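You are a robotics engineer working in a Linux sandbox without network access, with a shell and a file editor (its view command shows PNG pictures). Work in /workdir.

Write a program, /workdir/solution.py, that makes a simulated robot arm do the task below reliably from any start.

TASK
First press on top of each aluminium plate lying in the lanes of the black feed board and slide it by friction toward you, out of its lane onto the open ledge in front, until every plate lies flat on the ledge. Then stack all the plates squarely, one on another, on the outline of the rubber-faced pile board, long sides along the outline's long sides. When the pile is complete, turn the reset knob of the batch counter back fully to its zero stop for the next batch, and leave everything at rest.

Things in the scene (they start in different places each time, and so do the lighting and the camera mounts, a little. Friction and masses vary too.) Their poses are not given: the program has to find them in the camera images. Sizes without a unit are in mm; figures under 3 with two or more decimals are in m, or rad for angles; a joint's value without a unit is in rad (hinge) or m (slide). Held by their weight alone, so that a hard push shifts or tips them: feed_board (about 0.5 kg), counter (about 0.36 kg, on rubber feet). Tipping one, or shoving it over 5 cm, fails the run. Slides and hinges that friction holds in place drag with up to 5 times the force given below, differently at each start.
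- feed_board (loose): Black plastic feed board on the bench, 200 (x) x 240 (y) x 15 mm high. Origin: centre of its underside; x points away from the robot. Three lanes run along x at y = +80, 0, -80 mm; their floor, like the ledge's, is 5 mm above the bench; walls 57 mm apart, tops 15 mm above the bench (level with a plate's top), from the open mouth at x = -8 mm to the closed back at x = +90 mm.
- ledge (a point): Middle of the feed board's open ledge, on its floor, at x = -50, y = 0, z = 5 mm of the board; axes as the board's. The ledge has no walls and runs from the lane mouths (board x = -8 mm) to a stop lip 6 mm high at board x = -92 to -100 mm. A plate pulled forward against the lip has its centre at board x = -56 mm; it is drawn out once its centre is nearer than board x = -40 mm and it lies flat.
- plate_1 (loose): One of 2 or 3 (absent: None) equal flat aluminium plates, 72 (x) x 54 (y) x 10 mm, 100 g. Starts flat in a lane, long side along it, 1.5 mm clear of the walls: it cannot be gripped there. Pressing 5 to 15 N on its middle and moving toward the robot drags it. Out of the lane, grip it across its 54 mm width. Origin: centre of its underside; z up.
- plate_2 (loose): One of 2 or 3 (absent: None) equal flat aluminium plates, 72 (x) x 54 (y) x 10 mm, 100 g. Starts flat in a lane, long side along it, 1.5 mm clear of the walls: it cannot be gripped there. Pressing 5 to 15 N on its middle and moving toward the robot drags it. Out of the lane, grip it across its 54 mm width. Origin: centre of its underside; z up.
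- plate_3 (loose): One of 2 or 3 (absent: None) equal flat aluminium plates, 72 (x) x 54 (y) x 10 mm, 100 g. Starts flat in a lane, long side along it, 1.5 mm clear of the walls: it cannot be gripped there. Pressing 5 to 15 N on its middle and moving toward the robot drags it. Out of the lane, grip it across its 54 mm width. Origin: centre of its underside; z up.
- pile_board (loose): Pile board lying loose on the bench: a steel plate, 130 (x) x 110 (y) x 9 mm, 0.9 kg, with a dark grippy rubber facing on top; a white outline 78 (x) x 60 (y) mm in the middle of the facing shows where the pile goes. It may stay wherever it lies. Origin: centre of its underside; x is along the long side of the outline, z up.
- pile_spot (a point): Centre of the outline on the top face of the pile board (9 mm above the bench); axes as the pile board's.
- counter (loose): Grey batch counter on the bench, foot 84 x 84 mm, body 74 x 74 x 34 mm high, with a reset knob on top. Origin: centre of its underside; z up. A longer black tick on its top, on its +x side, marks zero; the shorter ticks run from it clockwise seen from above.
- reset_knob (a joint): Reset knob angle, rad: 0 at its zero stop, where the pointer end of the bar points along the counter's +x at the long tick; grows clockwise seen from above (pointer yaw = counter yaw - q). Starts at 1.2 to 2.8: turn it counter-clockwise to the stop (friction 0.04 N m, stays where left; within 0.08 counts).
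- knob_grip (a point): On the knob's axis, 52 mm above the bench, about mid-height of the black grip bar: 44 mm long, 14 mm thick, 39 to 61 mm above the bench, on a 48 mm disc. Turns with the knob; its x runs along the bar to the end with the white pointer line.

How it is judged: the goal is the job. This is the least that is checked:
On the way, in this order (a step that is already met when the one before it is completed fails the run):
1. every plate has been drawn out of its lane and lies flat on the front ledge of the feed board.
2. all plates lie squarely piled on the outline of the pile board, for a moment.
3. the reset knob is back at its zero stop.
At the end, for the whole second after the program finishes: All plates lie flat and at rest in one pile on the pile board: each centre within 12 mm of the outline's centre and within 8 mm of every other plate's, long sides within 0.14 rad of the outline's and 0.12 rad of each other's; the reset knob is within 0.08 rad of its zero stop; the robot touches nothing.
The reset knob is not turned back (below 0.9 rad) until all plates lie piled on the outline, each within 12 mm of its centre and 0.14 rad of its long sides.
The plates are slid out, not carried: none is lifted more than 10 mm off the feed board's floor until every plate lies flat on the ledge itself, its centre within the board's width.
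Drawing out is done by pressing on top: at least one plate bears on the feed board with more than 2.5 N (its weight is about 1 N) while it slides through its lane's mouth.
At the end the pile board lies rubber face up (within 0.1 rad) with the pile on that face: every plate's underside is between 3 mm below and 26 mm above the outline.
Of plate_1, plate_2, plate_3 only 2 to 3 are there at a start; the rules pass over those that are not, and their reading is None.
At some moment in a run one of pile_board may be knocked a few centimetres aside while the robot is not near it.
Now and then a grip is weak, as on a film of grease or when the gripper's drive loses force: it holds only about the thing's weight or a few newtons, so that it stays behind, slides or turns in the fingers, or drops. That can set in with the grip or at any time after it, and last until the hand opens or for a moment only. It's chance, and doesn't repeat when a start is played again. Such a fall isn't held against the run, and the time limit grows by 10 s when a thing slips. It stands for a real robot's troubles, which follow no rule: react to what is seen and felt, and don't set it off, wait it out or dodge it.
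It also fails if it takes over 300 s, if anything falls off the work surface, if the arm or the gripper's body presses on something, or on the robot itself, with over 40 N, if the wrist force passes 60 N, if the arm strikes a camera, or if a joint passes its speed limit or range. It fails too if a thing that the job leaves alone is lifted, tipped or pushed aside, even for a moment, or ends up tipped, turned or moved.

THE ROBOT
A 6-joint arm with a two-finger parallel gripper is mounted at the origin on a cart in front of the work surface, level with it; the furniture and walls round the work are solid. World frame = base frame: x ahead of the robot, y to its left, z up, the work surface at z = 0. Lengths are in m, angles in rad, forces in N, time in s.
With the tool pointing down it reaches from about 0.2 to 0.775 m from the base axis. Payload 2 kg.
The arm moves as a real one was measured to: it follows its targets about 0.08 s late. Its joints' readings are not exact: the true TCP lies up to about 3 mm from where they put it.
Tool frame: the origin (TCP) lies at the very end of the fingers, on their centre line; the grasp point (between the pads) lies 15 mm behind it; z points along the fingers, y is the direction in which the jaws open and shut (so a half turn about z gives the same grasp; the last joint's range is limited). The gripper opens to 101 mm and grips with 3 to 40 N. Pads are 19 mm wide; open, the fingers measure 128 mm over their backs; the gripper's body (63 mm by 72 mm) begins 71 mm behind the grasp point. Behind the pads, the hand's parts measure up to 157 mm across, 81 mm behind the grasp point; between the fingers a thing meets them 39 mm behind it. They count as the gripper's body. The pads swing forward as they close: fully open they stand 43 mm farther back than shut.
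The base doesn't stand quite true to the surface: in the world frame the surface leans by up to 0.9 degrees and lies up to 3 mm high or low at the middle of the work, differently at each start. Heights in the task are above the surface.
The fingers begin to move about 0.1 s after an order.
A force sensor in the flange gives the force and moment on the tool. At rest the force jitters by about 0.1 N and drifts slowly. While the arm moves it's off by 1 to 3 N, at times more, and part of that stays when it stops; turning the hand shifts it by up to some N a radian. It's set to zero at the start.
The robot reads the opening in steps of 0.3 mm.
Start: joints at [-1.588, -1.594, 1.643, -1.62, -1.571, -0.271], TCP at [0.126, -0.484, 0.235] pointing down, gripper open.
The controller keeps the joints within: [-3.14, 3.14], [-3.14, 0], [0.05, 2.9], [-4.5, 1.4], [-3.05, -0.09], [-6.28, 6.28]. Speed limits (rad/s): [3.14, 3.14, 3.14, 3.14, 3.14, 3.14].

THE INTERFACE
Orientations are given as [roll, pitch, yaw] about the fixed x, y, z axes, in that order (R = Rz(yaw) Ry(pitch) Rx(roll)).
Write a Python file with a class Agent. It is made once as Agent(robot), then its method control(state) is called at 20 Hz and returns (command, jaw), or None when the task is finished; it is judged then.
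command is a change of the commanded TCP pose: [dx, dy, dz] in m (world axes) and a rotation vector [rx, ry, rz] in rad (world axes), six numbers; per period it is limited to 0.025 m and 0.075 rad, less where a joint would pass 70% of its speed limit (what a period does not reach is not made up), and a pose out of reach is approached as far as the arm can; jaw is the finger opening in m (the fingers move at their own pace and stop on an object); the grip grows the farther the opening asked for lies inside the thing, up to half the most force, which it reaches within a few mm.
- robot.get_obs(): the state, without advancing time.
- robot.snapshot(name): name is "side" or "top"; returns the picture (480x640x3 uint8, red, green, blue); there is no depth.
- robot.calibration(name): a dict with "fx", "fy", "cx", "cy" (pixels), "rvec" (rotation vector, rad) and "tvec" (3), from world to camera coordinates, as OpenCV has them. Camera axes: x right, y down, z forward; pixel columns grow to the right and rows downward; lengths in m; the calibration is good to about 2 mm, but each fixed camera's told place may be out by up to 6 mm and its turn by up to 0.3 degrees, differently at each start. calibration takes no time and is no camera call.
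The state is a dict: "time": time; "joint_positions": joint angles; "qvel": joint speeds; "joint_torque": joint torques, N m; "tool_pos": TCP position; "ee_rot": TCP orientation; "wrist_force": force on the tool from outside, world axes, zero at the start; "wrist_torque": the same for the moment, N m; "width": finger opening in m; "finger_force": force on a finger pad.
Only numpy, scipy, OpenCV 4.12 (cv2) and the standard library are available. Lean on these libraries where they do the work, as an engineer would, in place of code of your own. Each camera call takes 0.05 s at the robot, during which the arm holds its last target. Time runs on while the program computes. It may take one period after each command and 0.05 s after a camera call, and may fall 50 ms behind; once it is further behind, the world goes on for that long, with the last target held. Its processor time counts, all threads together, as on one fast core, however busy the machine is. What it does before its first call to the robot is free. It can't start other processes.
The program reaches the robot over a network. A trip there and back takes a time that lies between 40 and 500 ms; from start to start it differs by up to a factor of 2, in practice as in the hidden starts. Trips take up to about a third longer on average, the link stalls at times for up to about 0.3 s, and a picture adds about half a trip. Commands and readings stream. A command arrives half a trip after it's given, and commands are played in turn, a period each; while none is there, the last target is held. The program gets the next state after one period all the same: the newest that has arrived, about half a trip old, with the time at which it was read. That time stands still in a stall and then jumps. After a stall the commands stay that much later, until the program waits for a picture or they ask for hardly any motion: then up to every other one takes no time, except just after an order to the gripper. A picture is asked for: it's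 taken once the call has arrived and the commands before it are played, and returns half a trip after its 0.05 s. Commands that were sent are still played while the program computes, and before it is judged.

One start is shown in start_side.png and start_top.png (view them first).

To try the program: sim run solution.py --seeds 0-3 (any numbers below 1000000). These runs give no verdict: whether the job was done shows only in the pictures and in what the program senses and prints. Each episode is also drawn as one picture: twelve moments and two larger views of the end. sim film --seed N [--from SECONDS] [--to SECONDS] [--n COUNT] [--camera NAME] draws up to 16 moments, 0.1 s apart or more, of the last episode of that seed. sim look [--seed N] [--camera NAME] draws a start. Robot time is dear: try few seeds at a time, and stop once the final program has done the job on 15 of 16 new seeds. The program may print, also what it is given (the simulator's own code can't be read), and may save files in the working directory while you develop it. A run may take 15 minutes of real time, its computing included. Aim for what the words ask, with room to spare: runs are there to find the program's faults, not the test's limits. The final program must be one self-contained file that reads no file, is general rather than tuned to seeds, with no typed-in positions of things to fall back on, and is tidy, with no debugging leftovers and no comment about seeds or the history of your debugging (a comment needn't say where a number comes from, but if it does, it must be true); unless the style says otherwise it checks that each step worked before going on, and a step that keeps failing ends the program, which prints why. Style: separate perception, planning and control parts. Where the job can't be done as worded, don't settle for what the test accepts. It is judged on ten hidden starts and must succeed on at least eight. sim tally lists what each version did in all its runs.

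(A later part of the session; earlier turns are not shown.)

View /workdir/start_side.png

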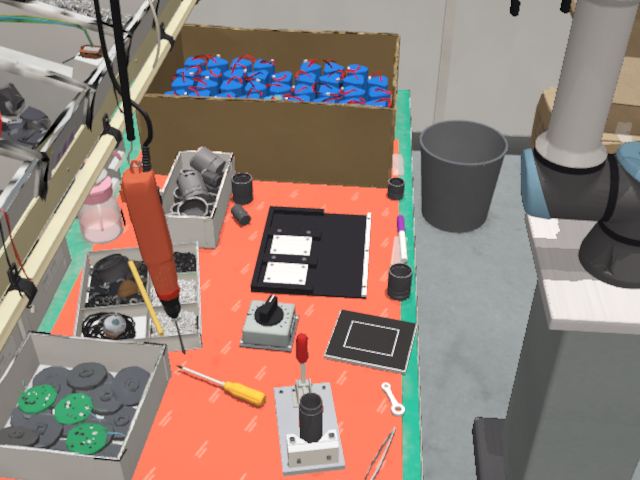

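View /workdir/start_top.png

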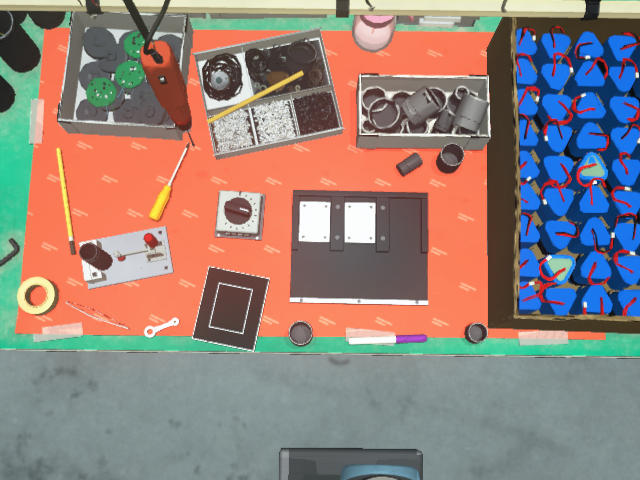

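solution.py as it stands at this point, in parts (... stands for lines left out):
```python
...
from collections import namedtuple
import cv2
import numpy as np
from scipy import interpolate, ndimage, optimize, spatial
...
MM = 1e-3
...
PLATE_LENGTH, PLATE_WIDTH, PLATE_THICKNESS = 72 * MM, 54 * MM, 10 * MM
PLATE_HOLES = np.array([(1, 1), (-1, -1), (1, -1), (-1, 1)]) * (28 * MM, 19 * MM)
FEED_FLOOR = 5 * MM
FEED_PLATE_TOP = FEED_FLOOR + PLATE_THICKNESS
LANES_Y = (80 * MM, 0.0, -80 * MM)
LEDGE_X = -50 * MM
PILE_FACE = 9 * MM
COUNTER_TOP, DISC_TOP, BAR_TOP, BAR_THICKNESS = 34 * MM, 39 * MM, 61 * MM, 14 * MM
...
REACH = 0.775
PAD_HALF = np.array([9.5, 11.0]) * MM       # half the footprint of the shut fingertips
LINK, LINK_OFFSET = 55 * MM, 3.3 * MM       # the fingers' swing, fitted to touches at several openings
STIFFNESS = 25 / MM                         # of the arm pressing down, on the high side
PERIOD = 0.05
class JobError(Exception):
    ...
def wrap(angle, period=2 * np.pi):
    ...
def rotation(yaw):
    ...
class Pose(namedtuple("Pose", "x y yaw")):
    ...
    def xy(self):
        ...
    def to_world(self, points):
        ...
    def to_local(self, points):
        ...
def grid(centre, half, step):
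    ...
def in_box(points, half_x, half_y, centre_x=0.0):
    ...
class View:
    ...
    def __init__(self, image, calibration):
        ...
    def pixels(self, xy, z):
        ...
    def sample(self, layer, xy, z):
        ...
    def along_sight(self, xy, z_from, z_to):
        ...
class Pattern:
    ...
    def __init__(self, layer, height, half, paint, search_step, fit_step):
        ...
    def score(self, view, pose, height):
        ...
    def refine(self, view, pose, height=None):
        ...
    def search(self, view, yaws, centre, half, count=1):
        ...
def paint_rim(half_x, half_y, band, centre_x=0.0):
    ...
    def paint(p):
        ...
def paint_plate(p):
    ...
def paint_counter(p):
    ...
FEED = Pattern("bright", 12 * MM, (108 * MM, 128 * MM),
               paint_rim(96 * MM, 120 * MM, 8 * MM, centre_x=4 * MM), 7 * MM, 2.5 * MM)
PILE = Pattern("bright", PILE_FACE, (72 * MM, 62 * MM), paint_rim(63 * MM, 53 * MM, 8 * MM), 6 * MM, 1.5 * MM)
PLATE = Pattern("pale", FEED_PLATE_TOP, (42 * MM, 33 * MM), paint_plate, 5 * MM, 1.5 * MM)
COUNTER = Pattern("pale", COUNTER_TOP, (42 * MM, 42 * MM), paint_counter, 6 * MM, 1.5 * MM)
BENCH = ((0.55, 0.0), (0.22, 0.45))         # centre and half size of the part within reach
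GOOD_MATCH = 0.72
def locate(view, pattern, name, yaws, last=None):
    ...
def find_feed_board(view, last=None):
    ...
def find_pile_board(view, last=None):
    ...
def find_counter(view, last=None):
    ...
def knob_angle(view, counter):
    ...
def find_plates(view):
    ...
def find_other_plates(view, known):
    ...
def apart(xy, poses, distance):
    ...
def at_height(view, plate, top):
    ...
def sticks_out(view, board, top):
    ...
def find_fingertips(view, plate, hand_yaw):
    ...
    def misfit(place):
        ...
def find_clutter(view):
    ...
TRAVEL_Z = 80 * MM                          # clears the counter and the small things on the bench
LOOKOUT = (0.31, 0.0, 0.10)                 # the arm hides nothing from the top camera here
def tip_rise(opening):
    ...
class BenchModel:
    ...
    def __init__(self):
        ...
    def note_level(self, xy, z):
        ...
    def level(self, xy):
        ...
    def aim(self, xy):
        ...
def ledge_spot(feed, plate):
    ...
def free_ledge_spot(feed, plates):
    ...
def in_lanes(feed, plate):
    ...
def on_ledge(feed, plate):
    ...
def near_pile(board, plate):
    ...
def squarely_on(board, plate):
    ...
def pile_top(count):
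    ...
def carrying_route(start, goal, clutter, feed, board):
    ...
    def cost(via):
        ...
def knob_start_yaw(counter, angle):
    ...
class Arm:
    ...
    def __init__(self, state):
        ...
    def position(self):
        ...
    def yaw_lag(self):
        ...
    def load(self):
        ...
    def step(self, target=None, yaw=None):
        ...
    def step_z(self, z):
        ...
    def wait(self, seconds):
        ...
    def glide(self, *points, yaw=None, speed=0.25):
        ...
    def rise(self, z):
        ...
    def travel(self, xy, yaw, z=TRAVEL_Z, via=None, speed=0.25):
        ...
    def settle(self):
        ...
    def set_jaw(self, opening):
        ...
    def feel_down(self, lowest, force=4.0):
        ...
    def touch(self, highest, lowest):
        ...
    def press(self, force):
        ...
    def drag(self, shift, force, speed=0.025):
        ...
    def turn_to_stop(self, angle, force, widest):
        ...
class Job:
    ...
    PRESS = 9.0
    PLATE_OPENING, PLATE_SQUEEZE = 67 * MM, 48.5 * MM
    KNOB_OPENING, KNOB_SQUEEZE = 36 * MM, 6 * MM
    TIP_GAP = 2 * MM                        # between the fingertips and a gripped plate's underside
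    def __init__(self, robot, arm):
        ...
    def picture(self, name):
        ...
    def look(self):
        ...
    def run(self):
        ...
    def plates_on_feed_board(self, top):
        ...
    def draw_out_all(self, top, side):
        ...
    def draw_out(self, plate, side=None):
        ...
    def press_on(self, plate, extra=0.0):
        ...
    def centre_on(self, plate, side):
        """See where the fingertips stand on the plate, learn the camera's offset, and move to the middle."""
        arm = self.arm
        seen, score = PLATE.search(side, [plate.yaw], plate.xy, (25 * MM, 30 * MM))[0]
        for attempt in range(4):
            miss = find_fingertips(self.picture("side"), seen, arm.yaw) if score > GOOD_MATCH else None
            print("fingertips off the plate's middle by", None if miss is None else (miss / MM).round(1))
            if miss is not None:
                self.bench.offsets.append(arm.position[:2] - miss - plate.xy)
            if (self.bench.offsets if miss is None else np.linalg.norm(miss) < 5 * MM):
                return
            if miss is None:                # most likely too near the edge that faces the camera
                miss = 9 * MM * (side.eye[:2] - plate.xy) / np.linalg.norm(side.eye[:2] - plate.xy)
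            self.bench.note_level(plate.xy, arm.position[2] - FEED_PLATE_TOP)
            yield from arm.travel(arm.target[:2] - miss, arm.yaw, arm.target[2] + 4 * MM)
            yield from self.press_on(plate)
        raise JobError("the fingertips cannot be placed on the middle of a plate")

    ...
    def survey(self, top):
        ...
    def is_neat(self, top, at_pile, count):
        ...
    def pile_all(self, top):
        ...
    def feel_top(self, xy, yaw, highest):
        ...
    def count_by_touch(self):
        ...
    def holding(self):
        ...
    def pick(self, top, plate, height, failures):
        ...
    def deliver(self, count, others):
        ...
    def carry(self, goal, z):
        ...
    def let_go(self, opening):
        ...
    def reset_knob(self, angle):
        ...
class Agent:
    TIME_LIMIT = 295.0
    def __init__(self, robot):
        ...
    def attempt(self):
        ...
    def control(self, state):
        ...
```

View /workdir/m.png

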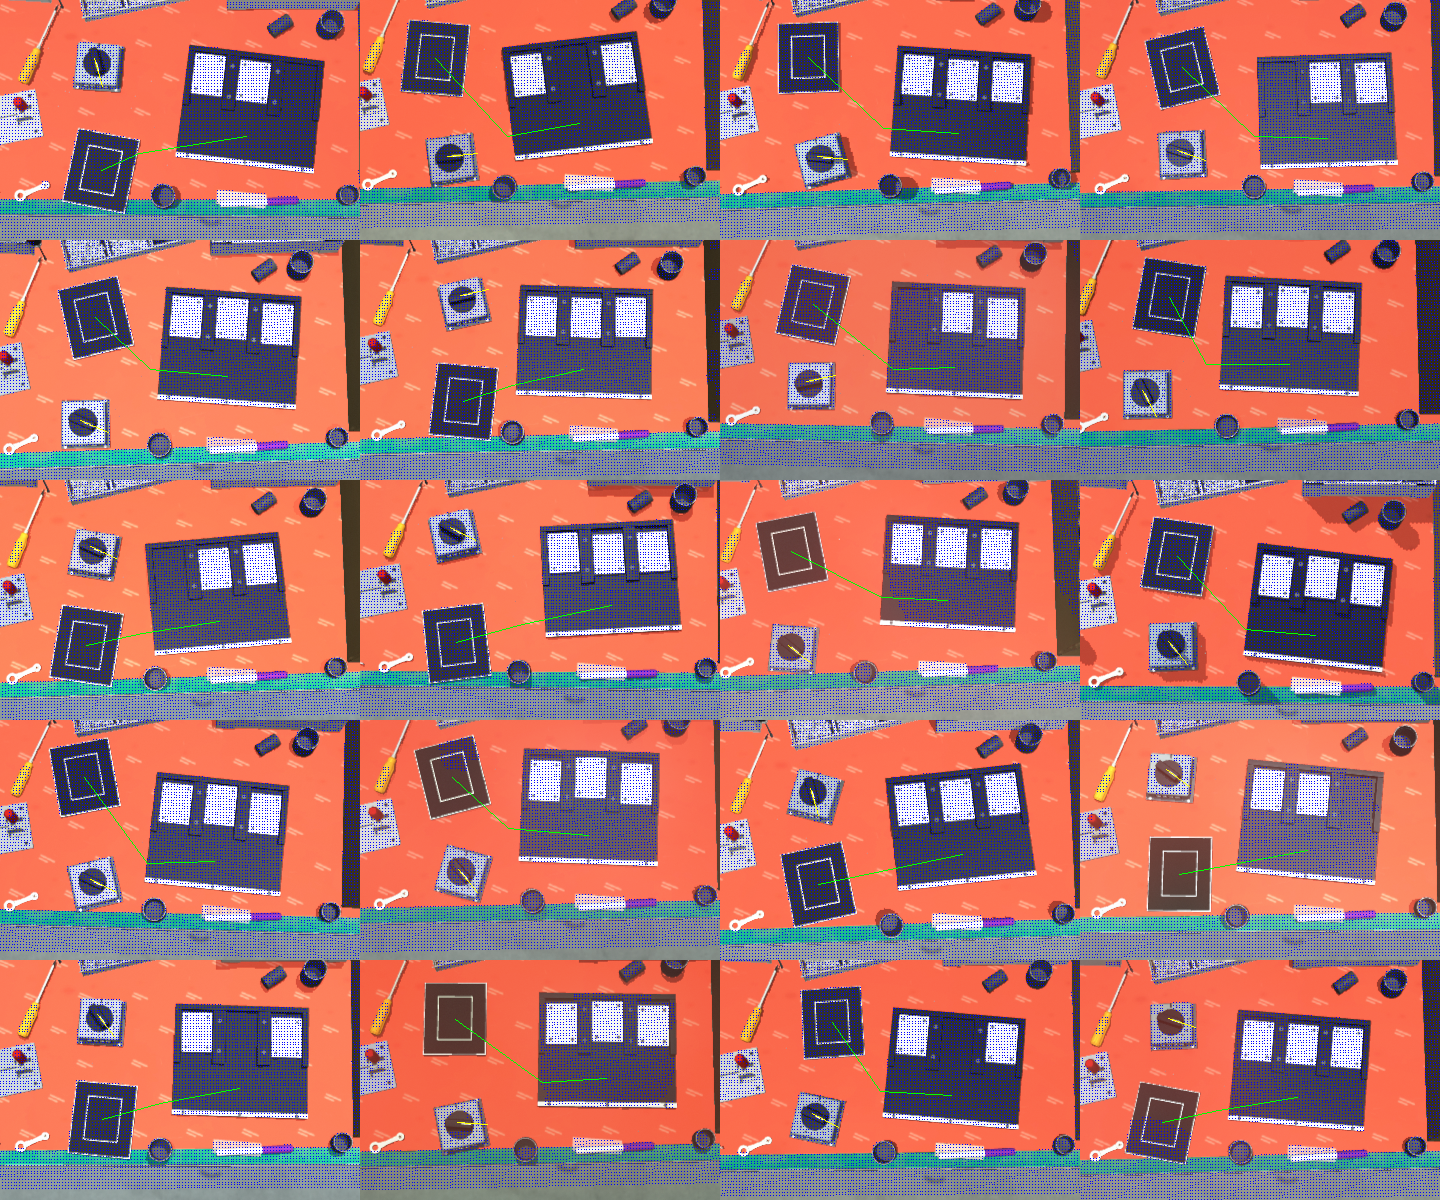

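```bash
cd /workdir; sed -i 's/plate.xy, (25 \* MM, 30 \* MM))/plate.xy, (35 * MM, 35 * MM))/' solution.py
cat > wrap.txt <<'E'

import pickle as _pk, builtins as _b, sys as _s
_A=Agent
class _R:
    def __init__(s,r): s.r=r; s.ims=[]
    def get_obs(s): return s.r.get_obs()
    def calibration(s,n): return s.r.calibration(n)
    def snapshot(s,n):
        im=s.r.snapshot(n); s.ims.append((_T[0],n,im)); return im
_T=[0]
def print(*a): _b.print(f"[{_T[0]:.1f}]",*a)
class Agent(_A):
    def __init__(s,r):
        s.R=_R(r); s.log=[]; super().__init__(s.R)
    def control(s,st):
        _T[0]=st['time']
        c=super().control(st)
        g=s.commands; names=[]
        while g is not None and hasattr(g,'gi_code'): names.append(g.gi_code.co_name); g=g.gi_yieldfrom
        s.log.append((names,s.arm.target.copy(),s.arm.yaw,s.arm.jaw,s.arm.zero,dict(st)))
        if 'inject' in globals() and c is not None: c=inject(s,names,st,c)
        if c is None:
            cal={n:s.R.calibration(n) for n in('top','side')}
            tag=abs(hash(tuple(cal['top']['tvec'])))%100000
            print('log',tag,'offsets',np.round(np.array(s.job.bench.offsets)*1e3,1).tolist(),'levels',[round(float(z)*1e3,1) for _,z in s.job.bench.levels])
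            _pk.dump((s.log,s.R.ims,cal),open(f'/workdir/logs/{tag}.pk','wb'))
        return c
E
mkdir -p logs; cat > go.sh <<'E'
cat solution.py wrap.txt $2 > dev.py; sim run dev.py --seeds $1
E
time sh go.sh 0
```

```text
seed 0: ran (60.03 s, 1.99 s of it while the program computed)
  peaks (forces smoothed over 0.04 s; joint_speed as a share of its limit): {'wrist_N': 15.65, 'joint_speed': 0.36}
  printed:
    [8.5] fingertips off the plate's middle by [ 6.4 -2.1]
    [10.7] fingertips off the plate's middle by [-0.2 -0. ]
    [18.9] fingertips off the plate's middle by [0.6 0.3]
    [25.9] plates on the feed board at [[-48.7, 0.3], [-48.9, 80.4]]
    [34.3] pile of 0: []
    [39.5] set down 1.7 mm from the expected height
    [42.1] pile of 1: [(-5.8, 14.2, -0.07)]
    [57.3] giving up: the pile board is not to be seen
    [58.6] log 4427 offsets [[-6.1, 2.0], [-5.9, 2.0], [-6.3, 1.7]] levels [3.2, 3.2, 2.8, 4.0, 3.6, 5.3]
seed 0 drawn, picture: /workdir/pics/film_24_0.png
1 run

real	2m48.031s
user	0m0.081s
sys	0m0.019s
```

View /workdir/pics/film_24_0.png

```bash
cd /workdir; cat > show.py <<'E'
import pickle,sys,cv2,numpy as np
np.set_printoptions(precision=2,suppress=True,linewidth=200)
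log,ims,cal=pickle.load(open(f'logs/{sys.argv[1]}.pk','rb'))
if len(sys.argv)>2:
    a,b=map(float,sys.argv[2:4]);k=int(sys.argv[4]) if len(sys.argv)>4 else 1
    for n,p,y,j,z,s in [l for l in log if a<=l[5]['time']<=b][::k]:
        print(f"{s['time']:.2f}",n[-1] if n else '',p*1e3,(s['tool_pos']-p)*1e3,f"y{y:.3f} {s['ee_rot'][2]-y:.3f} w{s['width']*1e3:.1f} ff{s['finger_force']:.0f} load{s['wrist_force'][2]-z:.1f}",s['wrist_force'][:2],f"tz{s['wrist_torque'][2]:.3f}")
else:
    o=[]
    for t,n,im in ims:
        c=im[130:370,150:470] if n=='top' else im[150:390,150:470]
        c=cv2.resize(c[...,::-1],None,fx=1.5,fy=1.5,interpolation=cv2.INTER_CUBIC);cv2.putText(c,f'{t:.1f}',(5,20),0,.7,(255,0,0),2);o.append(c)
    o=o[-20:]
    while len(o)%4:o.append(o[0]*0)
    cv2.imwrite('m.png',np.vstack([np.hstack(o[i:i+4]) for i in range(0,len(o),4)]))
E
python3 show.py 4427; python3 show.py 4427 6 16 3; python3 show.py 4427 28 41 3
```

View /workdir/m.png

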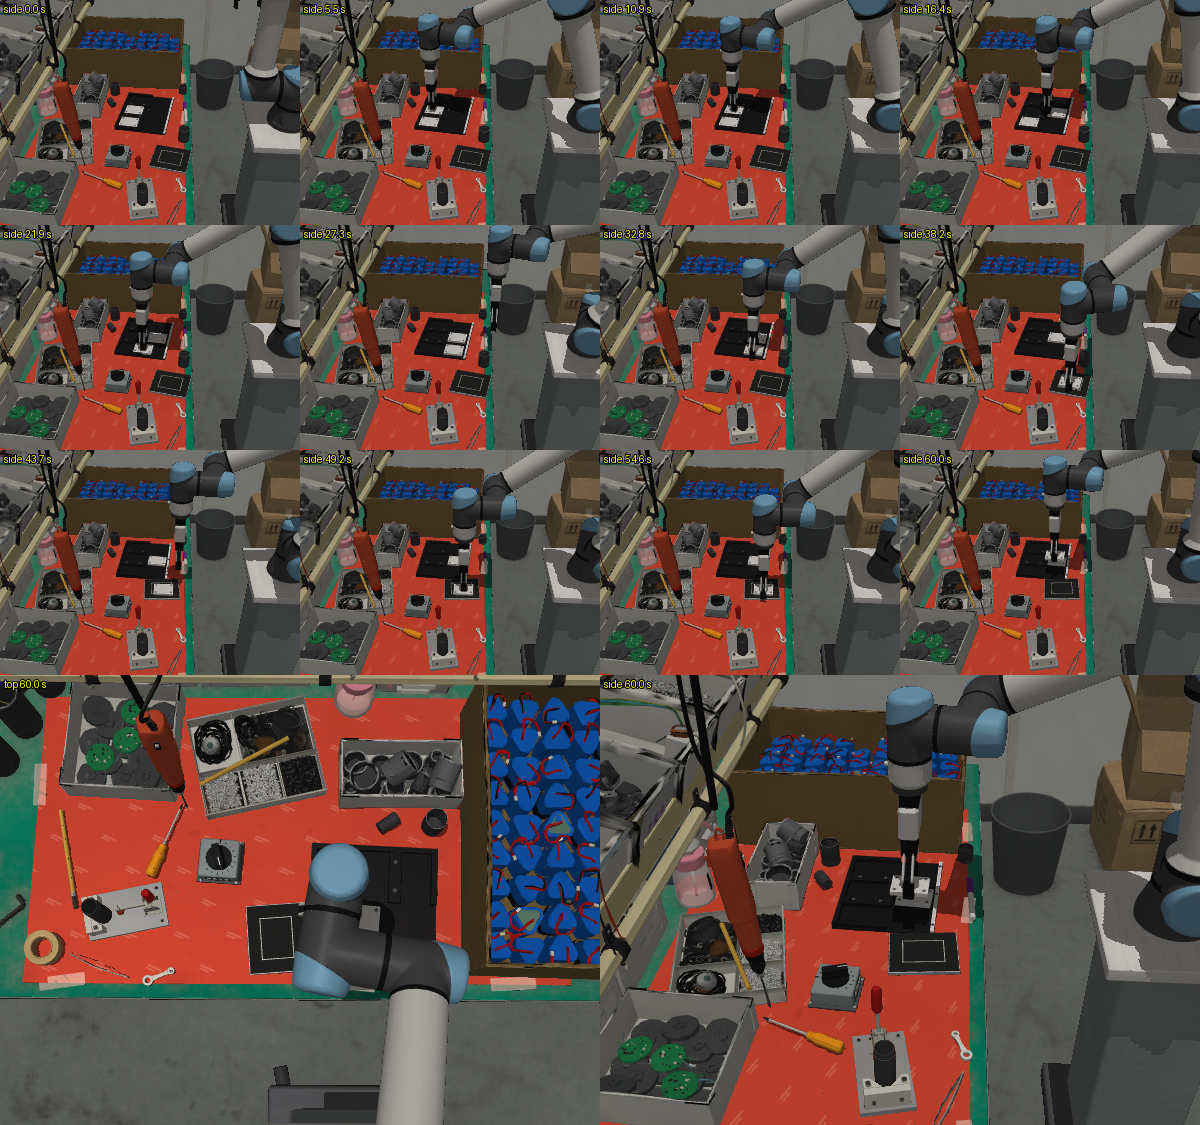

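```text
6.02 feel_down [611.59 -22.7   24.34] [-0.  -0.   0.9] y-0.122 -0.000 w-0.0 ff0 load-0.2 [-6.38 -2.42] tz0.051
6.17 feel_down [611.59 -22.7   23.99] [0.01 0.   0.9 ] y-0.122 -0.000 w-0.0 ff0 load-0.1 [-6.31 -2.5 ] tz0.056
6.31 feel_down [611.59 -22.7   23.39] [-0.01  0.    0.9 ] y-0.122 -0.000 w-0.0 ff0 load-0.5 [-6.43 -2.53] tz0.052
6.46 feel_down [611.59 -22.7   22.97] [ 0.  -0.   0.9] y-0.122 -0.000 w-0.0 ff0 load-0.3 [-6.24 -2.55] tz0.049
6.62 feel_down [611.59 -22.7   22.37] [-0.01  0.01  0.9 ] y-0.122 -0.000 w-0.0 ff0 load0.0 [-6.62 -2.43] tz0.068
6.77 feel_down [611.59 -22.7   21.89] [ 0.  -0.   0.9] y-0.122 -0.000 w-0.0 ff0 load-0.3 [-6.43 -2.48] tz0.047
6.92 feel_down [611.59 -22.7   21.4 ] [-0.01  0.    0.9 ] y-0.122 -0.000 w-0.0 ff0 load-0.1 [-6.76 -2.24] tz0.037
7.06 feel_down [611.59 -22.7   20.89] [-0.  -0.   0.9] y-0.122 -0.000 w-0.0 ff0 load-0.2 [-6.6  -2.32] tz0.037
7.22 feel_down [611.59 -22.7   20.41] [-0.01 -0.    0.9 ] y-0.122 -0.000 w-0.0 ff0 load-0.2 [-6.64 -2.1 ] tz0.059
7.38 feel_down [611.59 -22.7   19.82] [-0.01  0.    0.9 ] y-0.122 -0.000 w-0.0 ff0 load-0.3 [-5.96 -2.42] tz0.038
7.53 feel_down [611.59 -22.7   19.36] [ 0.  -0.   0.9] y-0.122 -0.000 w-0.0 ff0 load-0.3 [-6.01 -2.44] tz0.036
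7.66 feel_down [611.59 -22.7   18.86] [-0.01 -0.    0.9 ] y-0.122 -0.000 w-0.0 ff0 load-0.3 [-5.94 -2.16] tz0.050
7.82 feel_down [611.59 -22.7   18.35] [-0.  -0.   0.9] y-0.122 -0.000 w-0.0 ff0 load-0.3 [-5.84 -2.01] tz0.035
7.96 feel_down [611.59 -22.7   17.89] [-0.01 -0.    0.9 ] y-0.122 -0.000 w-0.0 ff0 load-0.2 [-6.08 -2.38] tz0.049
8.11 feel_down [611.59 -22.7   17.46] [0.03 0.   0.9 ] y-0.122 0.000 w0.0 ff2 load3.5 [-7.03 -2.07] tz0.038
8.27 wait [611.59 -22.7   17.46] [ 0.26 -0.04  0.8 ] y-0.122 0.000 w0.0 ff5 load9.4 [-8.95 -1.67] tz0.063
8.42 wait [611.59 -22.7   17.46] [ 0.38 -0.07  0.78] y-0.122 0.000 w0.0 ff5 load10.7 [-9.24 -1.85] tz0.048
8.80 glide [611.59 -22.7   20.42] [ 0.38 -0.07 -2.17] y-0.122 0.000 w0.0 ff5 load10.7 [-9.26 -2.  ] tz0.060
8.95 glide [608.37 -21.68  21.46] [ 3.53 -1.09 -3.06] y-0.122 0.000 w0.0 ff1 load1.4 [-5.94 -2.89] tz0.041
9.10 glide [605.15 -20.65  20.85] [ 6.32 -2.02  0.32] y-0.122 -0.000 w-0.0 ff0 load-0.3 [-6.4  -2.71] tz0.052
9.26 settle [605.15 -20.65  20.24] [ 1.34 -0.43  1.19] y-0.122 -0.000 w-0.0 ff0 load-0.0 [-6.49 -2.62] tz0.043
9.40 wait [605.15 -20.65  20.24] [0.02 0.01 0.27] y-0.122 0.000 w-0.0 ff0 load-0.5 [-5.95 -2.64] tz0.037
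9.57 wait [605.15 -20.65  20.24] [-0.01  0.   -0.  ] y-0.122 -0.000 w-0.0 ff0 load-0.4 [-6.   -2.67] tz0.056
9.71 feel_down [605.15 -20.65  19.34] [-0.   0.   0.9] y-0.122 -0.000 w-0.0 ff0 load-0.2 [-5.95 -2.61] tz0.045
9.84 feel_down [605.15 -20.65  19.13] [ 0.02 -0.    0.9 ] y-0.122 -0.000 w-0.0 ff0 load0.4 [-5.91 -2.83] tz0.048
10.00 feel_down [605.15 -20.65  18.44] [-0.02 -0.    0.9 ] y-0.122 -0.000 w-0.0 ff0 load0.4 [-6.12 -3.05] tz0.063
10.16 feel_down [605.15 -20.65  17.93] [ 0.01 -0.    0.9 ] y-0.122 -0.000 w-0.0 ff0 load0.6 [-6.01 -2.42] tz0.052
10.31 feel_down [605.15 -20.65  17.48] [-0.   0.   0.9] y-0.122 -0.000 w0.0 ff1 load2.3 [-6.99 -2.92] tz0.049
10.47 wait [605.15 -20.65  17.48] [ 0.26 -0.04  0.76] y-0.122 0.000 w0.0 ff5 load10.1 [-8.62 -1.85] tz0.033
10.61 wait [605.15 -20.65  17.48] [ 0.37 -0.06  0.75] y-0.122 0.000 w0.0 ff5 load10.5 [-9.26 -2.1 ] tz0.045
11.02 drag [604.6  -20.58  17.52] [ 0.92 -0.13  0.72] y-0.122 0.000 w0.0 ff5 load10.5 [-9.09 -2.03] tz0.047
11.17 drag [603.27 -20.42  17.5 ] [ 2.2  -0.3   0.74] y-0.122 0.000 w0.0 ff4 load8.3 [-7.13 -2.28] tz0.043
11.31 drag [600.93 -20.13  17.41] [ 3.98 -0.59  0.84] y-0.122 -0.000 w0.0 ff3 load5.9 [-4.63 -3.03] tz0.036
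11.45 drag [597.32 -19.69  17.41] [ 6.17 -0.84  0.83] y-0.122 -0.000 w0.0 ff3 load6.3 [-4.21 -2.93] tz0.062
11.62 drag [593.6  -19.24  17.35] [ 7.07 -0.95  0.82] y-0.122 -0.000 w0.0 ff3 load6.6 [-4.32 -2.9 ] tz0.049
11.76 drag [589.88 -18.79  17.33] [ 7.4  -0.99  0.82] y-0.122 -0.000 w0.0 ff3 load6.8 [-3.98 -3.23] tz0.054
11.91 drag [586.15 -18.33  17.28] [ 7.41 -1.    0.84] y-0.122 -0.000 w0.0 ff3 load6.9 [-3.32 -2.97] tz0.045
12.05 drag [582.43 -17.88  17.24] [ 7.64 -1.03  0.87] y-0.122 -0.000 w0.0 ff3 load6.2 [-4.08 -2.88] tz0.033
12.21 drag [578.71 -17.42  17.22] [ 7.47 -1.01  0.87] y-0.122 -0.000 w0.0 ff4 load7.3 [-3.97 -3.06] tz0.040
12.35 drag [574.99 -16.97  17.19] [ 7.7  -1.04  0.89] y-0.122 -0.000 w0.0 ff4 load7.4 [-3.69 -2.41] tz0.038
12.51 drag [571.26 -16.51  17.16] [ 7.5  -1.02  0.9 ] y-0.122 -0.000 w0.0 ff4 load7.3 [-3.32 -2.23] tz0.043
12.66 drag [567.54 -16.06  17.15] [ 7.53 -1.03  0.9 ] y-0.122 -0.000 w0.0 ff4 load7.9 [-3.22 -2.91] tz0.043
12.82 drag [563.82 -15.6   17.12] [ 7.33 -1.    0.9 ] y-0.122 -0.000 w0.0 ff4 load7.4 [-3.53 -2.87] tz0.046
12.95 drag [560.1  -15.15  17.11] [ 7.75 -1.06  0.91] y-0.122 -0.000 w0.0 ff4 load7.9 [-3.67 -3.49] tz0.043
13.11 drag [556.37 -14.7   17.09] [ 7.55 -1.04  0.9 ] y-0.122 -0.000 w0.0 ff4 load7.8 [-3.42 -2.52] tz0.046
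13.25 drag [552.65 -14.24  17.07] [ 7.77 -1.06  0.91] y-0.122 -0.000 w0.0 ff4 load7.7 [-3.79 -3.05] tz0.055
13.42 drag [548.93 -13.79  17.06] [ 7.37 -1.02  0.91] y-0.122 -0.000 w0.0 ff4 load8.1 [-3.93 -2.36] tz0.055
13.56 drag [545.21 -13.33  17.04] [ 7.59 -1.05  0.91] y-0.122 -0.000 w0.0 ff4 load8.0 [-3.78 -2.93] tz0.043
13.70 drag [541.48 -12.88  17.03] [ 7.8  -1.07  0.91] y-0.122 -0.000 w0.0 ff4 load7.9 [-3.37 -3.15] tz0.039
13.85 drag [537.76 -12.42  17.03] [ 7.8  -1.08  0.9 ] y-0.122 -0.000 w0.0 ff4 load8.6 [-3.75 -2.74] tz0.045
14.01 drag [534.04 -11.97  17.02] [ 7.6  -1.06  0.89] y-0.122 -0.000 w0.0 ff4 load8.6 [-3.66 -2.73] tz0.065
14.15 drag [530.32 -11.52  17.  ] [ 7.8  -1.08  0.89] y-0.122 -0.000 w0.0 ff4 load8.2 [-3.68 -2.21] tz0.024
14.31 drag [526.59 -11.06  16.99] [ 7.6  -1.06  0.89] y-0.122 -0.000 w0.0 ff4 load8.4 [-3.66 -2.78] tz0.031
14.45 drag [522.87 -10.61  16.98] [ 7.81 -1.08  0.89] y-0.122 -0.000 w0.0 ff4 load8.2 [-3.6  -3.11] tz0.036
14.59 drag [519.15 -10.15  16.97] [ 8.03 -1.11  0.89] y-0.122 -0.000 w0.0 ff4 load7.8 [-3.44 -2.88] tz0.033
14.75 drag [515.43  -9.7   16.95] [ 7.82 -1.08  0.89] y-0.122 -0.000 w0.0 ff4 load8.2 [-3.64 -3.18] tz0.046
14.91 drag [511.74  -9.25  16.94] [ 7.58 -1.06  0.88] y-0.122 -0.000 w0.0 ff4 load8.1 [-3.66 -3.33] tz0.051
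15.07 drag [509.43  -8.97  16.94] [ 5.96 -0.86  0.87] y-0.122 -0.000 w0.0 ff4 load8.7 [-3.75 -2.91] tz0.040
15.22 drag [508.35  -8.83  16.94] [ 3.73 -0.6   0.91] y-0.122 -0.000 w0.0 ff4 load8.8 [-3.37 -3.13] tz0.038
15.36 drag [508.35  -8.83  16.93] [ 1.85 -0.37  0.91] y-0.122 -0.000 w0.0 ff4 load8.7 [-3.22 -3.35] tz0.021
15.51 glide [508.35  -8.83  24.43] [ 1.08 -0.28 -6.59] y-0.122 -0.000 w0.0 ff4 load8.7 [-3.61 -3.26] tz0.049
15.65 glide [508.35  -8.83  31.93] [  0.38  -0.12 -13.73] y-0.122 -0.000 w-0.0 ff0 load-1.3 [-5.48 -3.09] tz0.038
15.81 glide [508.35  -8.83  35.  ] [-0.03  0.01 -8.32] y-0.122 -0.000 w-0.0 ff0 load0.1 [-6.45 -2.75] tz0.049
15.95 glide [517.39  -3.28  35.  ] [-8.94 -5.58 -2.63] y-0.122 -0.000 w-0.0 ff0 load-0.4 [-6.25 -1.92] tz0.054
28.02 glide [518.95  70.7   23.13] [-0.52 -0.19 56.45] y-0.109 0.001 w67.0 ff0 load0.3 [-6.09 -2.19] tz0.054
28.18 glide [518.95  70.7    7.79] [ 0.27 -0.   60.9 ] y-0.109 0.000 w67.0 ff0 load0.4 [-6.41 -2.45] tz0.056
28.33 settle [518.95  70.7    6.55] [ 0.16 -0.01 38.19] y-0.109 0.000 w67.0 ff0 load0.8 [-6.31 -1.89] tz0.028
28.42 settle [518.95  70.7    6.55] [ 0.04  0.   24.46] y-0.109 0.000 w67.0 ff0 load0.9 [-7.69 -2.71] tz0.059
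28.42 settle [518.95  70.7    6.55] [ 0.04  0.   24.46] y-0.109 0.000 w67.0 ff0 load0.9 [-7.69 -2.71] tz0.059
28.76 wait [518.95  70.7    6.55] [-0.11  0.01 -0.09] y-0.109 -0.000 w67.0 ff0 load0.5 [-6.13 -1.94] tz0.047
28.93 feel_down [518.95  70.7    5.95] [-0.01  0.    0.59] y-0.109 -0.000 w67.0 ff0 load-0.0 [-6.28 -2.13] tz0.046
29.07 feel_down [518.95  70.7    5.63] [-0.   0.   0.9] y-0.109 -0.000 w67.0 ff0 load-0.1 [-6.04 -2.17] tz0.046
29.23 feel_down [518.95  70.7    4.97] [0.  0.  0.9] y-0.109 -0.000 w67.0 ff0 load-0.5 [-6.7  -2.75] tz0.039
29.38 feel_down [518.95  70.7    4.65] [0.  0.  0.9] y-0.109 -0.000 w67.0 ff0 load-0.5 [-6.24 -2.61] tz0.046
29.52 feel_down [518.95  70.7    4.05] [-0.01  0.    0.9 ] y-0.109 -0.000 w67.0 ff0 load-0.6 [-6.41 -2.23] tz0.047
29.68 feel_down [518.95  70.7    3.66] [-0.   0.   0.9] y-0.109 -0.000 w67.0 ff0 load-0.5 [-6.47 -2.45] tz0.060
29.82 feel_down [518.95  70.7    3.11] [-0.01  0.    0.9 ] y-0.109 -0.000 w67.0 ff0 load-0.1 [-6.3  -1.96] tz0.022
29.98 feel_down [518.95  70.7    2.69] [0.  0.  0.9] y-0.109 -0.000 w67.0 ff0 load-0.2 [-6.37 -1.83] tz0.042
30.12 feel_down [518.95  70.7    2.17] [-0.01  0.    0.9 ] y-0.109 -0.000 w67.0 ff0 load-0.1 [-6.38 -2.17] tz0.054
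30.15 feel_down [518.95  70.7    2.11] [-0.01  0.    0.9 ] y-0.109 -0.000 w67.0 ff0 load0.0 [-6.43 -2.56] tz0.048
30.43 feel_down [518.95  70.7    1.51] [-0.02  0.    0.83] y-0.109 -0.000 w67.0 ff0 load-0.3 [-6.02 -2.28] tz0.051
30.58 feel_down [518.95  70.7    1.21] [-0.01  0.    0.9 ] y-0.109 -0.000 w67.0 ff0 load-0.3 [-6.21 -2.62] tz0.040
30.73 feel_down [518.95  70.7    0.58] [-0.01  0.    0.9 ] y-0.109 -0.000 w67.0 ff0 load0.2 [-6.32 -2.38] tz0.061
30.88 feel_down [518.95  70.7    0.16] [-0.01  0.    0.9 ] y-0.109 -0.000 w67.0 ff0 load0.3 [-6.23 -2.54] tz0.056
31.03 feel_down [518.95  70.7   -0.47] [-0.01  0.    0.9 ] y-0.109 -0.000 w67.0 ff0 load-0.0 [-6.47 -2.76] tz0.057
31.18 feel_down [518.95  70.7   -0.9 ] [-0.   0.   0.9] y-0.109 -0.000 w67.0 ff0 load0.0 [-6.1  -2.33] tz0.057
31.32 feel_down [518.95  70.7   -1.46] [-0.02  0.    0.9 ] y-0.109 -0.000 w67.0 ff0 load-0.3 [-6.03 -2.61] tz0.048
31.48 feel_down [518.95  70.7   -2.02] [-0.01  0.    0.9 ] y-0.109 -0.000 w67.0 ff0 load0.0 [-6.19 -2.48] tz0.055
31.63 feel_down [518.95  70.7   -2.52] [-0.01  0.    0.9 ] y-0.109 -0.000 w67.0 ff0 load0.0 [-6.29 -2.57] tz0.036
31.77 feel_down [518.95  70.7   -3.01] [-0.01  0.    0.9 ] y-0.109 -0.000 w67.0 ff0 load-0.1 [-6.18 -2.26] tz0.038
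31.82 feel_down [518.95  70.7   -3.18] [-0.   0.   0.9] y-0.109 -0.000 w67.0 ff0 load0.2 [-6.07 -2.52] tz0.053
32.08 feel_down [518.95  70.7   -3.78] [-0.02  0.    0.88] y-0.109 -0.000 w67.0 ff0 load-0.2 [-5.96 -2.43] tz0.037
32.23 feel_down [518.95  70.7   -4.02] [-0.01  0.    0.9 ] y-0.109 -0.000 w67.0 ff0 load0.0 [-6.34 -2.38] tz0.052
32.37 feel_down [518.95  70.7   -4.45] [-0.    0.    0.79] y-0.109 -0.000 w67.0 ff0 load0.1 [-6.62 -2.25] tz0.055
32.52 feel_down [518.95  70.7   -4.45] [-0.    0.    0.34] y-0.109 -0.000 w67.0 ff0 load-0.3 [-6.38 -2.29] tz0.055
32.67 glide [518.95  70.7    0.63] [-0.02  0.   -5.08] y-0.109 -0.000 w67.0 ff0 load-0.1 [-6.24 -2.82] tz0.060
32.83 set_jaw [518.95  70.7    1.57] [-0.14  0.01 -5.02] y-0.109 -0.000 w67.0 ff0 load-0.5 [-6.44 -2.91] tz0.043
32.96 set_jaw [518.95  70.7    1.57] [ 0.07 -0.   -0.67] y-0.109 0.000 w67.0 ff0 load-0.7 [-6.06 -2.8 ] tz0.048
33.12 set_jaw [518.95  70.7    1.57] [ 0.06 -0.05  0.05] y-0.109 -0.000 w53.7 ff8 load12.4 [-9.24 -1.51] tz0.060
33.27 set_jaw [518.95  70.7    1.57] [ 0.23 -0.04  0.29] y-0.109 -0.000 w53.4 ff20 load3.5 [-6.62 -2.32] tz0.045
33.43 glide [518.95  70.7    6.64] [ 0.23 -0.03 -4.78] y-0.109 0.000 w53.4 ff20 load3.8 [-6.62 -2.49] tz0.042
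33.57 glide [518.95  70.7   27.31] [  0.14  -0.02 -25.34] y-0.109 -0.000 w53.1 ff21 load-1.9 [-5.85 -2.47] tz0.035
33.73 glide [518.95  70.7   52.26] [ -0.39   0.03 -40.8 ] y-0.109 -0.000 w53.1 ff21 load-2.4 [-7.17 -2.03] tz0.042
33.88 glide [518.95  70.7   68.65] [ -0.11   0.01 -34.47] y-0.109 -0.000 w53.1 ff21 load-1.4 [-5.37 -3.32] tz0.038
34.03 wait [518.95  70.7   70.  ] [  0.13  -0.   -11.18] y-0.109 0.000 w53.1 ff21 load-0.5 [-6.46 -2.97] tz0.038
34.17 wait [518.95  70.7   70.  ] [ 0.26 -0.01 -0.53] y-0.109 0.000 w53.1 ff21 load-0.9 [-6.41 -2.7 ] tz0.036
34.73 glide [518.05  74.67  70.  ] [ 0.82 -3.95 -0.08] y-0.111 0.002 w53.1 ff21 load-2.0 [-5.97 -2.61] tz0.056
34.90 glide [513.45  93.03  70.  ] [  5.33 -21.9   -0.08] y-0.119 0.010 w53.1 ff21 load-1.8 [-6.38 -3.26] tz0.054
35.05 glide [504.93 121.51  70.  ] [ 11.61 -40.81  -0.11] y-0.132 0.018 w53.1 ff21 load-2.0 [-5.69 -4.05] tz0.038
35.17 glide [493.11 154.85  70.  ] [ 18.64 -55.91  -0.11] y-0.148 0.025 w53.1 ff21 load-1.1 [-6.   -4.18] tz0.053
35.35 glide [479.53 188.17  70.  ] [ 21.06 -53.92  -0.09] y-0.164 0.025 w53.1 ff21 load0.1 [-5.46 -3.28] tz0.049
35.50 glide [465.2  216.84  70.  ] [ 22.76 -48.85  -0.08] y-0.178 0.024 w53.1 ff21 load-0.4 [-6.43 -3.12] tz0.038
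35.63 glide [453.79 236.87  70.  ] [ 21.73 -40.31  -0.07] y-0.188 0.020 w53.1 ff21 load-2.0 [-5.35 -1.88] tz0.046
35.78 glide [449.25 244.43  70.  ] [ 12.43 -21.34  -0.06] y-0.192 0.011 w53.1 ff21 load-2.1 [-5.36 -1.65] tz0.037
35.95 glide [449.25 244.43  59.72] [ 1.98 -3.41 10.23] y-0.192 0.002 w53.1 ff21 load-1.1 [-6.08 -0.78] tz0.046
36.10 glide [449.25 244.43  38.02] [ 0.06  0.07 29.95] y-0.192 0.000 w53.1 ff21 load-0.1 [-5.95 -2.42] tz0.047
36.25 glide [449.25 244.43  18.6 ] [ 0.09  0.06 34.89] y-0.192 0.000 w53.1 ff21 load-0.7 [-6.59 -2.12] tz0.051
36.39 settle [449.25 244.43  13.69] [-0.01  0.01 19.49] y-0.192 0.000 w53.1 ff21 load-1.8 [-6.51 -1.81] tz0.051
36.54 settle [449.25 244.43  13.69] [-0.34 -0.09  2.78] y-0.192 -0.000 w53.1 ff21 load-1.9 [-5.52 -2.54] tz0.039
36.70 wait [449.25 244.43  13.69] [-0.18 -0.05 -0.16] y-0.192 -0.000 w53.1 ff21 load-0.9 [-6.51 -2.  ] tz0.049
36.84 wait [449.25 244.43  13.69] [-0.09 -0.02 -0.09] y-0.192 -0.000 w53.1 ff21 load-1.1 [-6.51 -2.18] tz0.036
36.99 feel_down [449.25 244.43  12.79] [-0.08 -0.02  0.83] y-0.192 -0.000 w53.1 ff21 load0.0 [-6.35 -1.89] tz0.042
37.14 feel_down [449.25 244.43  12.5 ] [-0.06 -0.01  0.9 ] y-0.192 -0.000 w53.1 ff21 load0.6 [-6.4  -2.17] tz0.040
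37.30 feel_down [449.25 244.43  11.78] [-0.1  -0.02  0.9 ] y-0.192 -0.000 w53.1 ff21 load0.2 [-6.11 -2.62] tz0.037
37.44 feel_down [449.25 244.43  11.34] [-0.07 -0.01  0.9 ] y-0.192 -0.000 w53.1 ff21 load0.2 [-6.05 -2.54] tz0.025
37.59 feel_down [449.25 244.43  10.78] [-0.09 -0.02  0.9 ] y-0.192 -0.000 w53.1 ff21 load0.3 [-5.8  -2.61] tz0.043
37.74 feel_down [449.25 244.43  10.2 ] [-0.08 -0.01  0.9 ] y-0.192 -0.000 w53.1 ff21 load0.6 [-6.39 -2.63] tz0.055
37.89 feel_down [449.25 244.43   9.72] [-0.08 -0.01  0.9 ] y-0.192 -0.000 w53.1 ff21 load0.6 [-5.99 -2.4 ] tz0.044
38.02 feel_down [449.25 244.43   9.17] [-0.08 -0.01  0.9 ] y-0.192 -0.000 w53.1 ff21 load0.3 [-6.51 -2.02] tz0.032
38.19 feel_down [449.25 244.43   8.62] [-0.08 -0.01  0.9 ] y-0.192 -0.000 w53.1 ff21 load0.2 [-5.91 -2.67] tz0.049
38.34 feel_down [449.25 244.43   8.05] [-0.08 -0.01  0.9 ] y-0.192 -0.000 w53.1 ff21 load0.2 [-5.56 -2.52] tz0.027
38.48 feel_down [449.25 244.43   7.54] [-0.08 -0.01  0.9 ] y-0.192 -0.000 w53.1 ff21 load-0.0 [-5.68 -2.08] tz0.045
38.65 feel_down [449.25 244.43   6.92] [-0.09 -0.02  0.9 ] y-0.192 -0.000 w53.1 ff21 load-0.4 [-5.87 -1.98] tz0.034
38.79 wait [449.25 244.43   6.62] [-0.07 -0.01  0.7 ] y-0.192 -0.000 w53.1 ff21 load4.3 [-7.42 -3.03] tz0.052
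38.94 wait [449.25 244.43   6.62] [-0.02  0.01  0.59] y-0.192 0.000 w53.4 ff22 load14.6 [-12.53  -4.25] tz0.030
39.09 wait [449.25 244.43   6.62] [0.13 0.05 0.58] y-0.192 0.000 w53.4 ff22 load15.1 [-12.26  -3.88] tz0.009
39.24 wait [449.25 244.43   7.02] [0.13 0.05 0.18] y-0.192 0.000 w53.4 ff22 load15.2 [-12.11  -4.03] tz0.025
39.40 wait [449.25 244.43   7.02] [0.06 0.03 0.26] y-0.192 0.000 w53.4 ff21 load6.4 [-8.6  -2.89] tz0.038
39.54 set_jaw [449.25 244.43   7.02] [0.09 0.04 0.27] y-0.192 0.000 w53.4 ff21 load6.8 [-8.36 -2.84] tz0.021
39.69 set_jaw [449.25 244.43   7.02] [0.09 0.04 0.27] y-0.192 0.000 w53.4 ff21 load6.6 [-8.24 -2.69] tz0.031
39.84 set_jaw [449.25 244.43   7.02] [0.02 0.01 0.1 ] y-0.192 0.000 w59.4 ff0 load1.1 [-6.08 -1.58] tz0.050
39.98 glide [449.25 244.43  11.67] [-0.01  0.   -4.65] y-0.192 -0.000 w67.0 ff0 load0.8 [-5.92 -1.65] tz0.068
40.14 glide [449.25 244.43  31.1 ] [ -0.09  -0.02 -23.96] y-0.192 -0.000 w67.0 ff0 load0.5 [-5.85 -1.81] tz0.050
40.29 glide [449.25 244.43  55.92] [ -0.29  -0.08 -40.6 ] y-0.192 -0.000 w67.0 ff0 load-0.8 [-6.38 -1.32] tz0.031
40.44 glide [449.25 244.43  75.35] [ -0.08  -0.02 -38.84] y-0.192 -0.000 w67.0 ff0 load0.0 [-6.14 -1.89] tz0.045
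40.59 glide [449.25 244.43  81.11] [  0.13   0.04 -20.32] y-0.192 0.000 w67.0 ff0 load0.3 [-5.82 -2.46] tz0.033
40.75 glide [449.25 244.43  92.13] [  0.29   0.09 -14.33] y-0.192 0.000 w67.0 ff0 load1.0 [-6.17 -2.22] tz0.050
40.89 glide [449.25 244.43 100.  ] [ -0.1   -0.02 -16.71] y-0.192 -0.000 w67.0 ff0 load-0.2 [-6.4  -1.83] tz0.050
```

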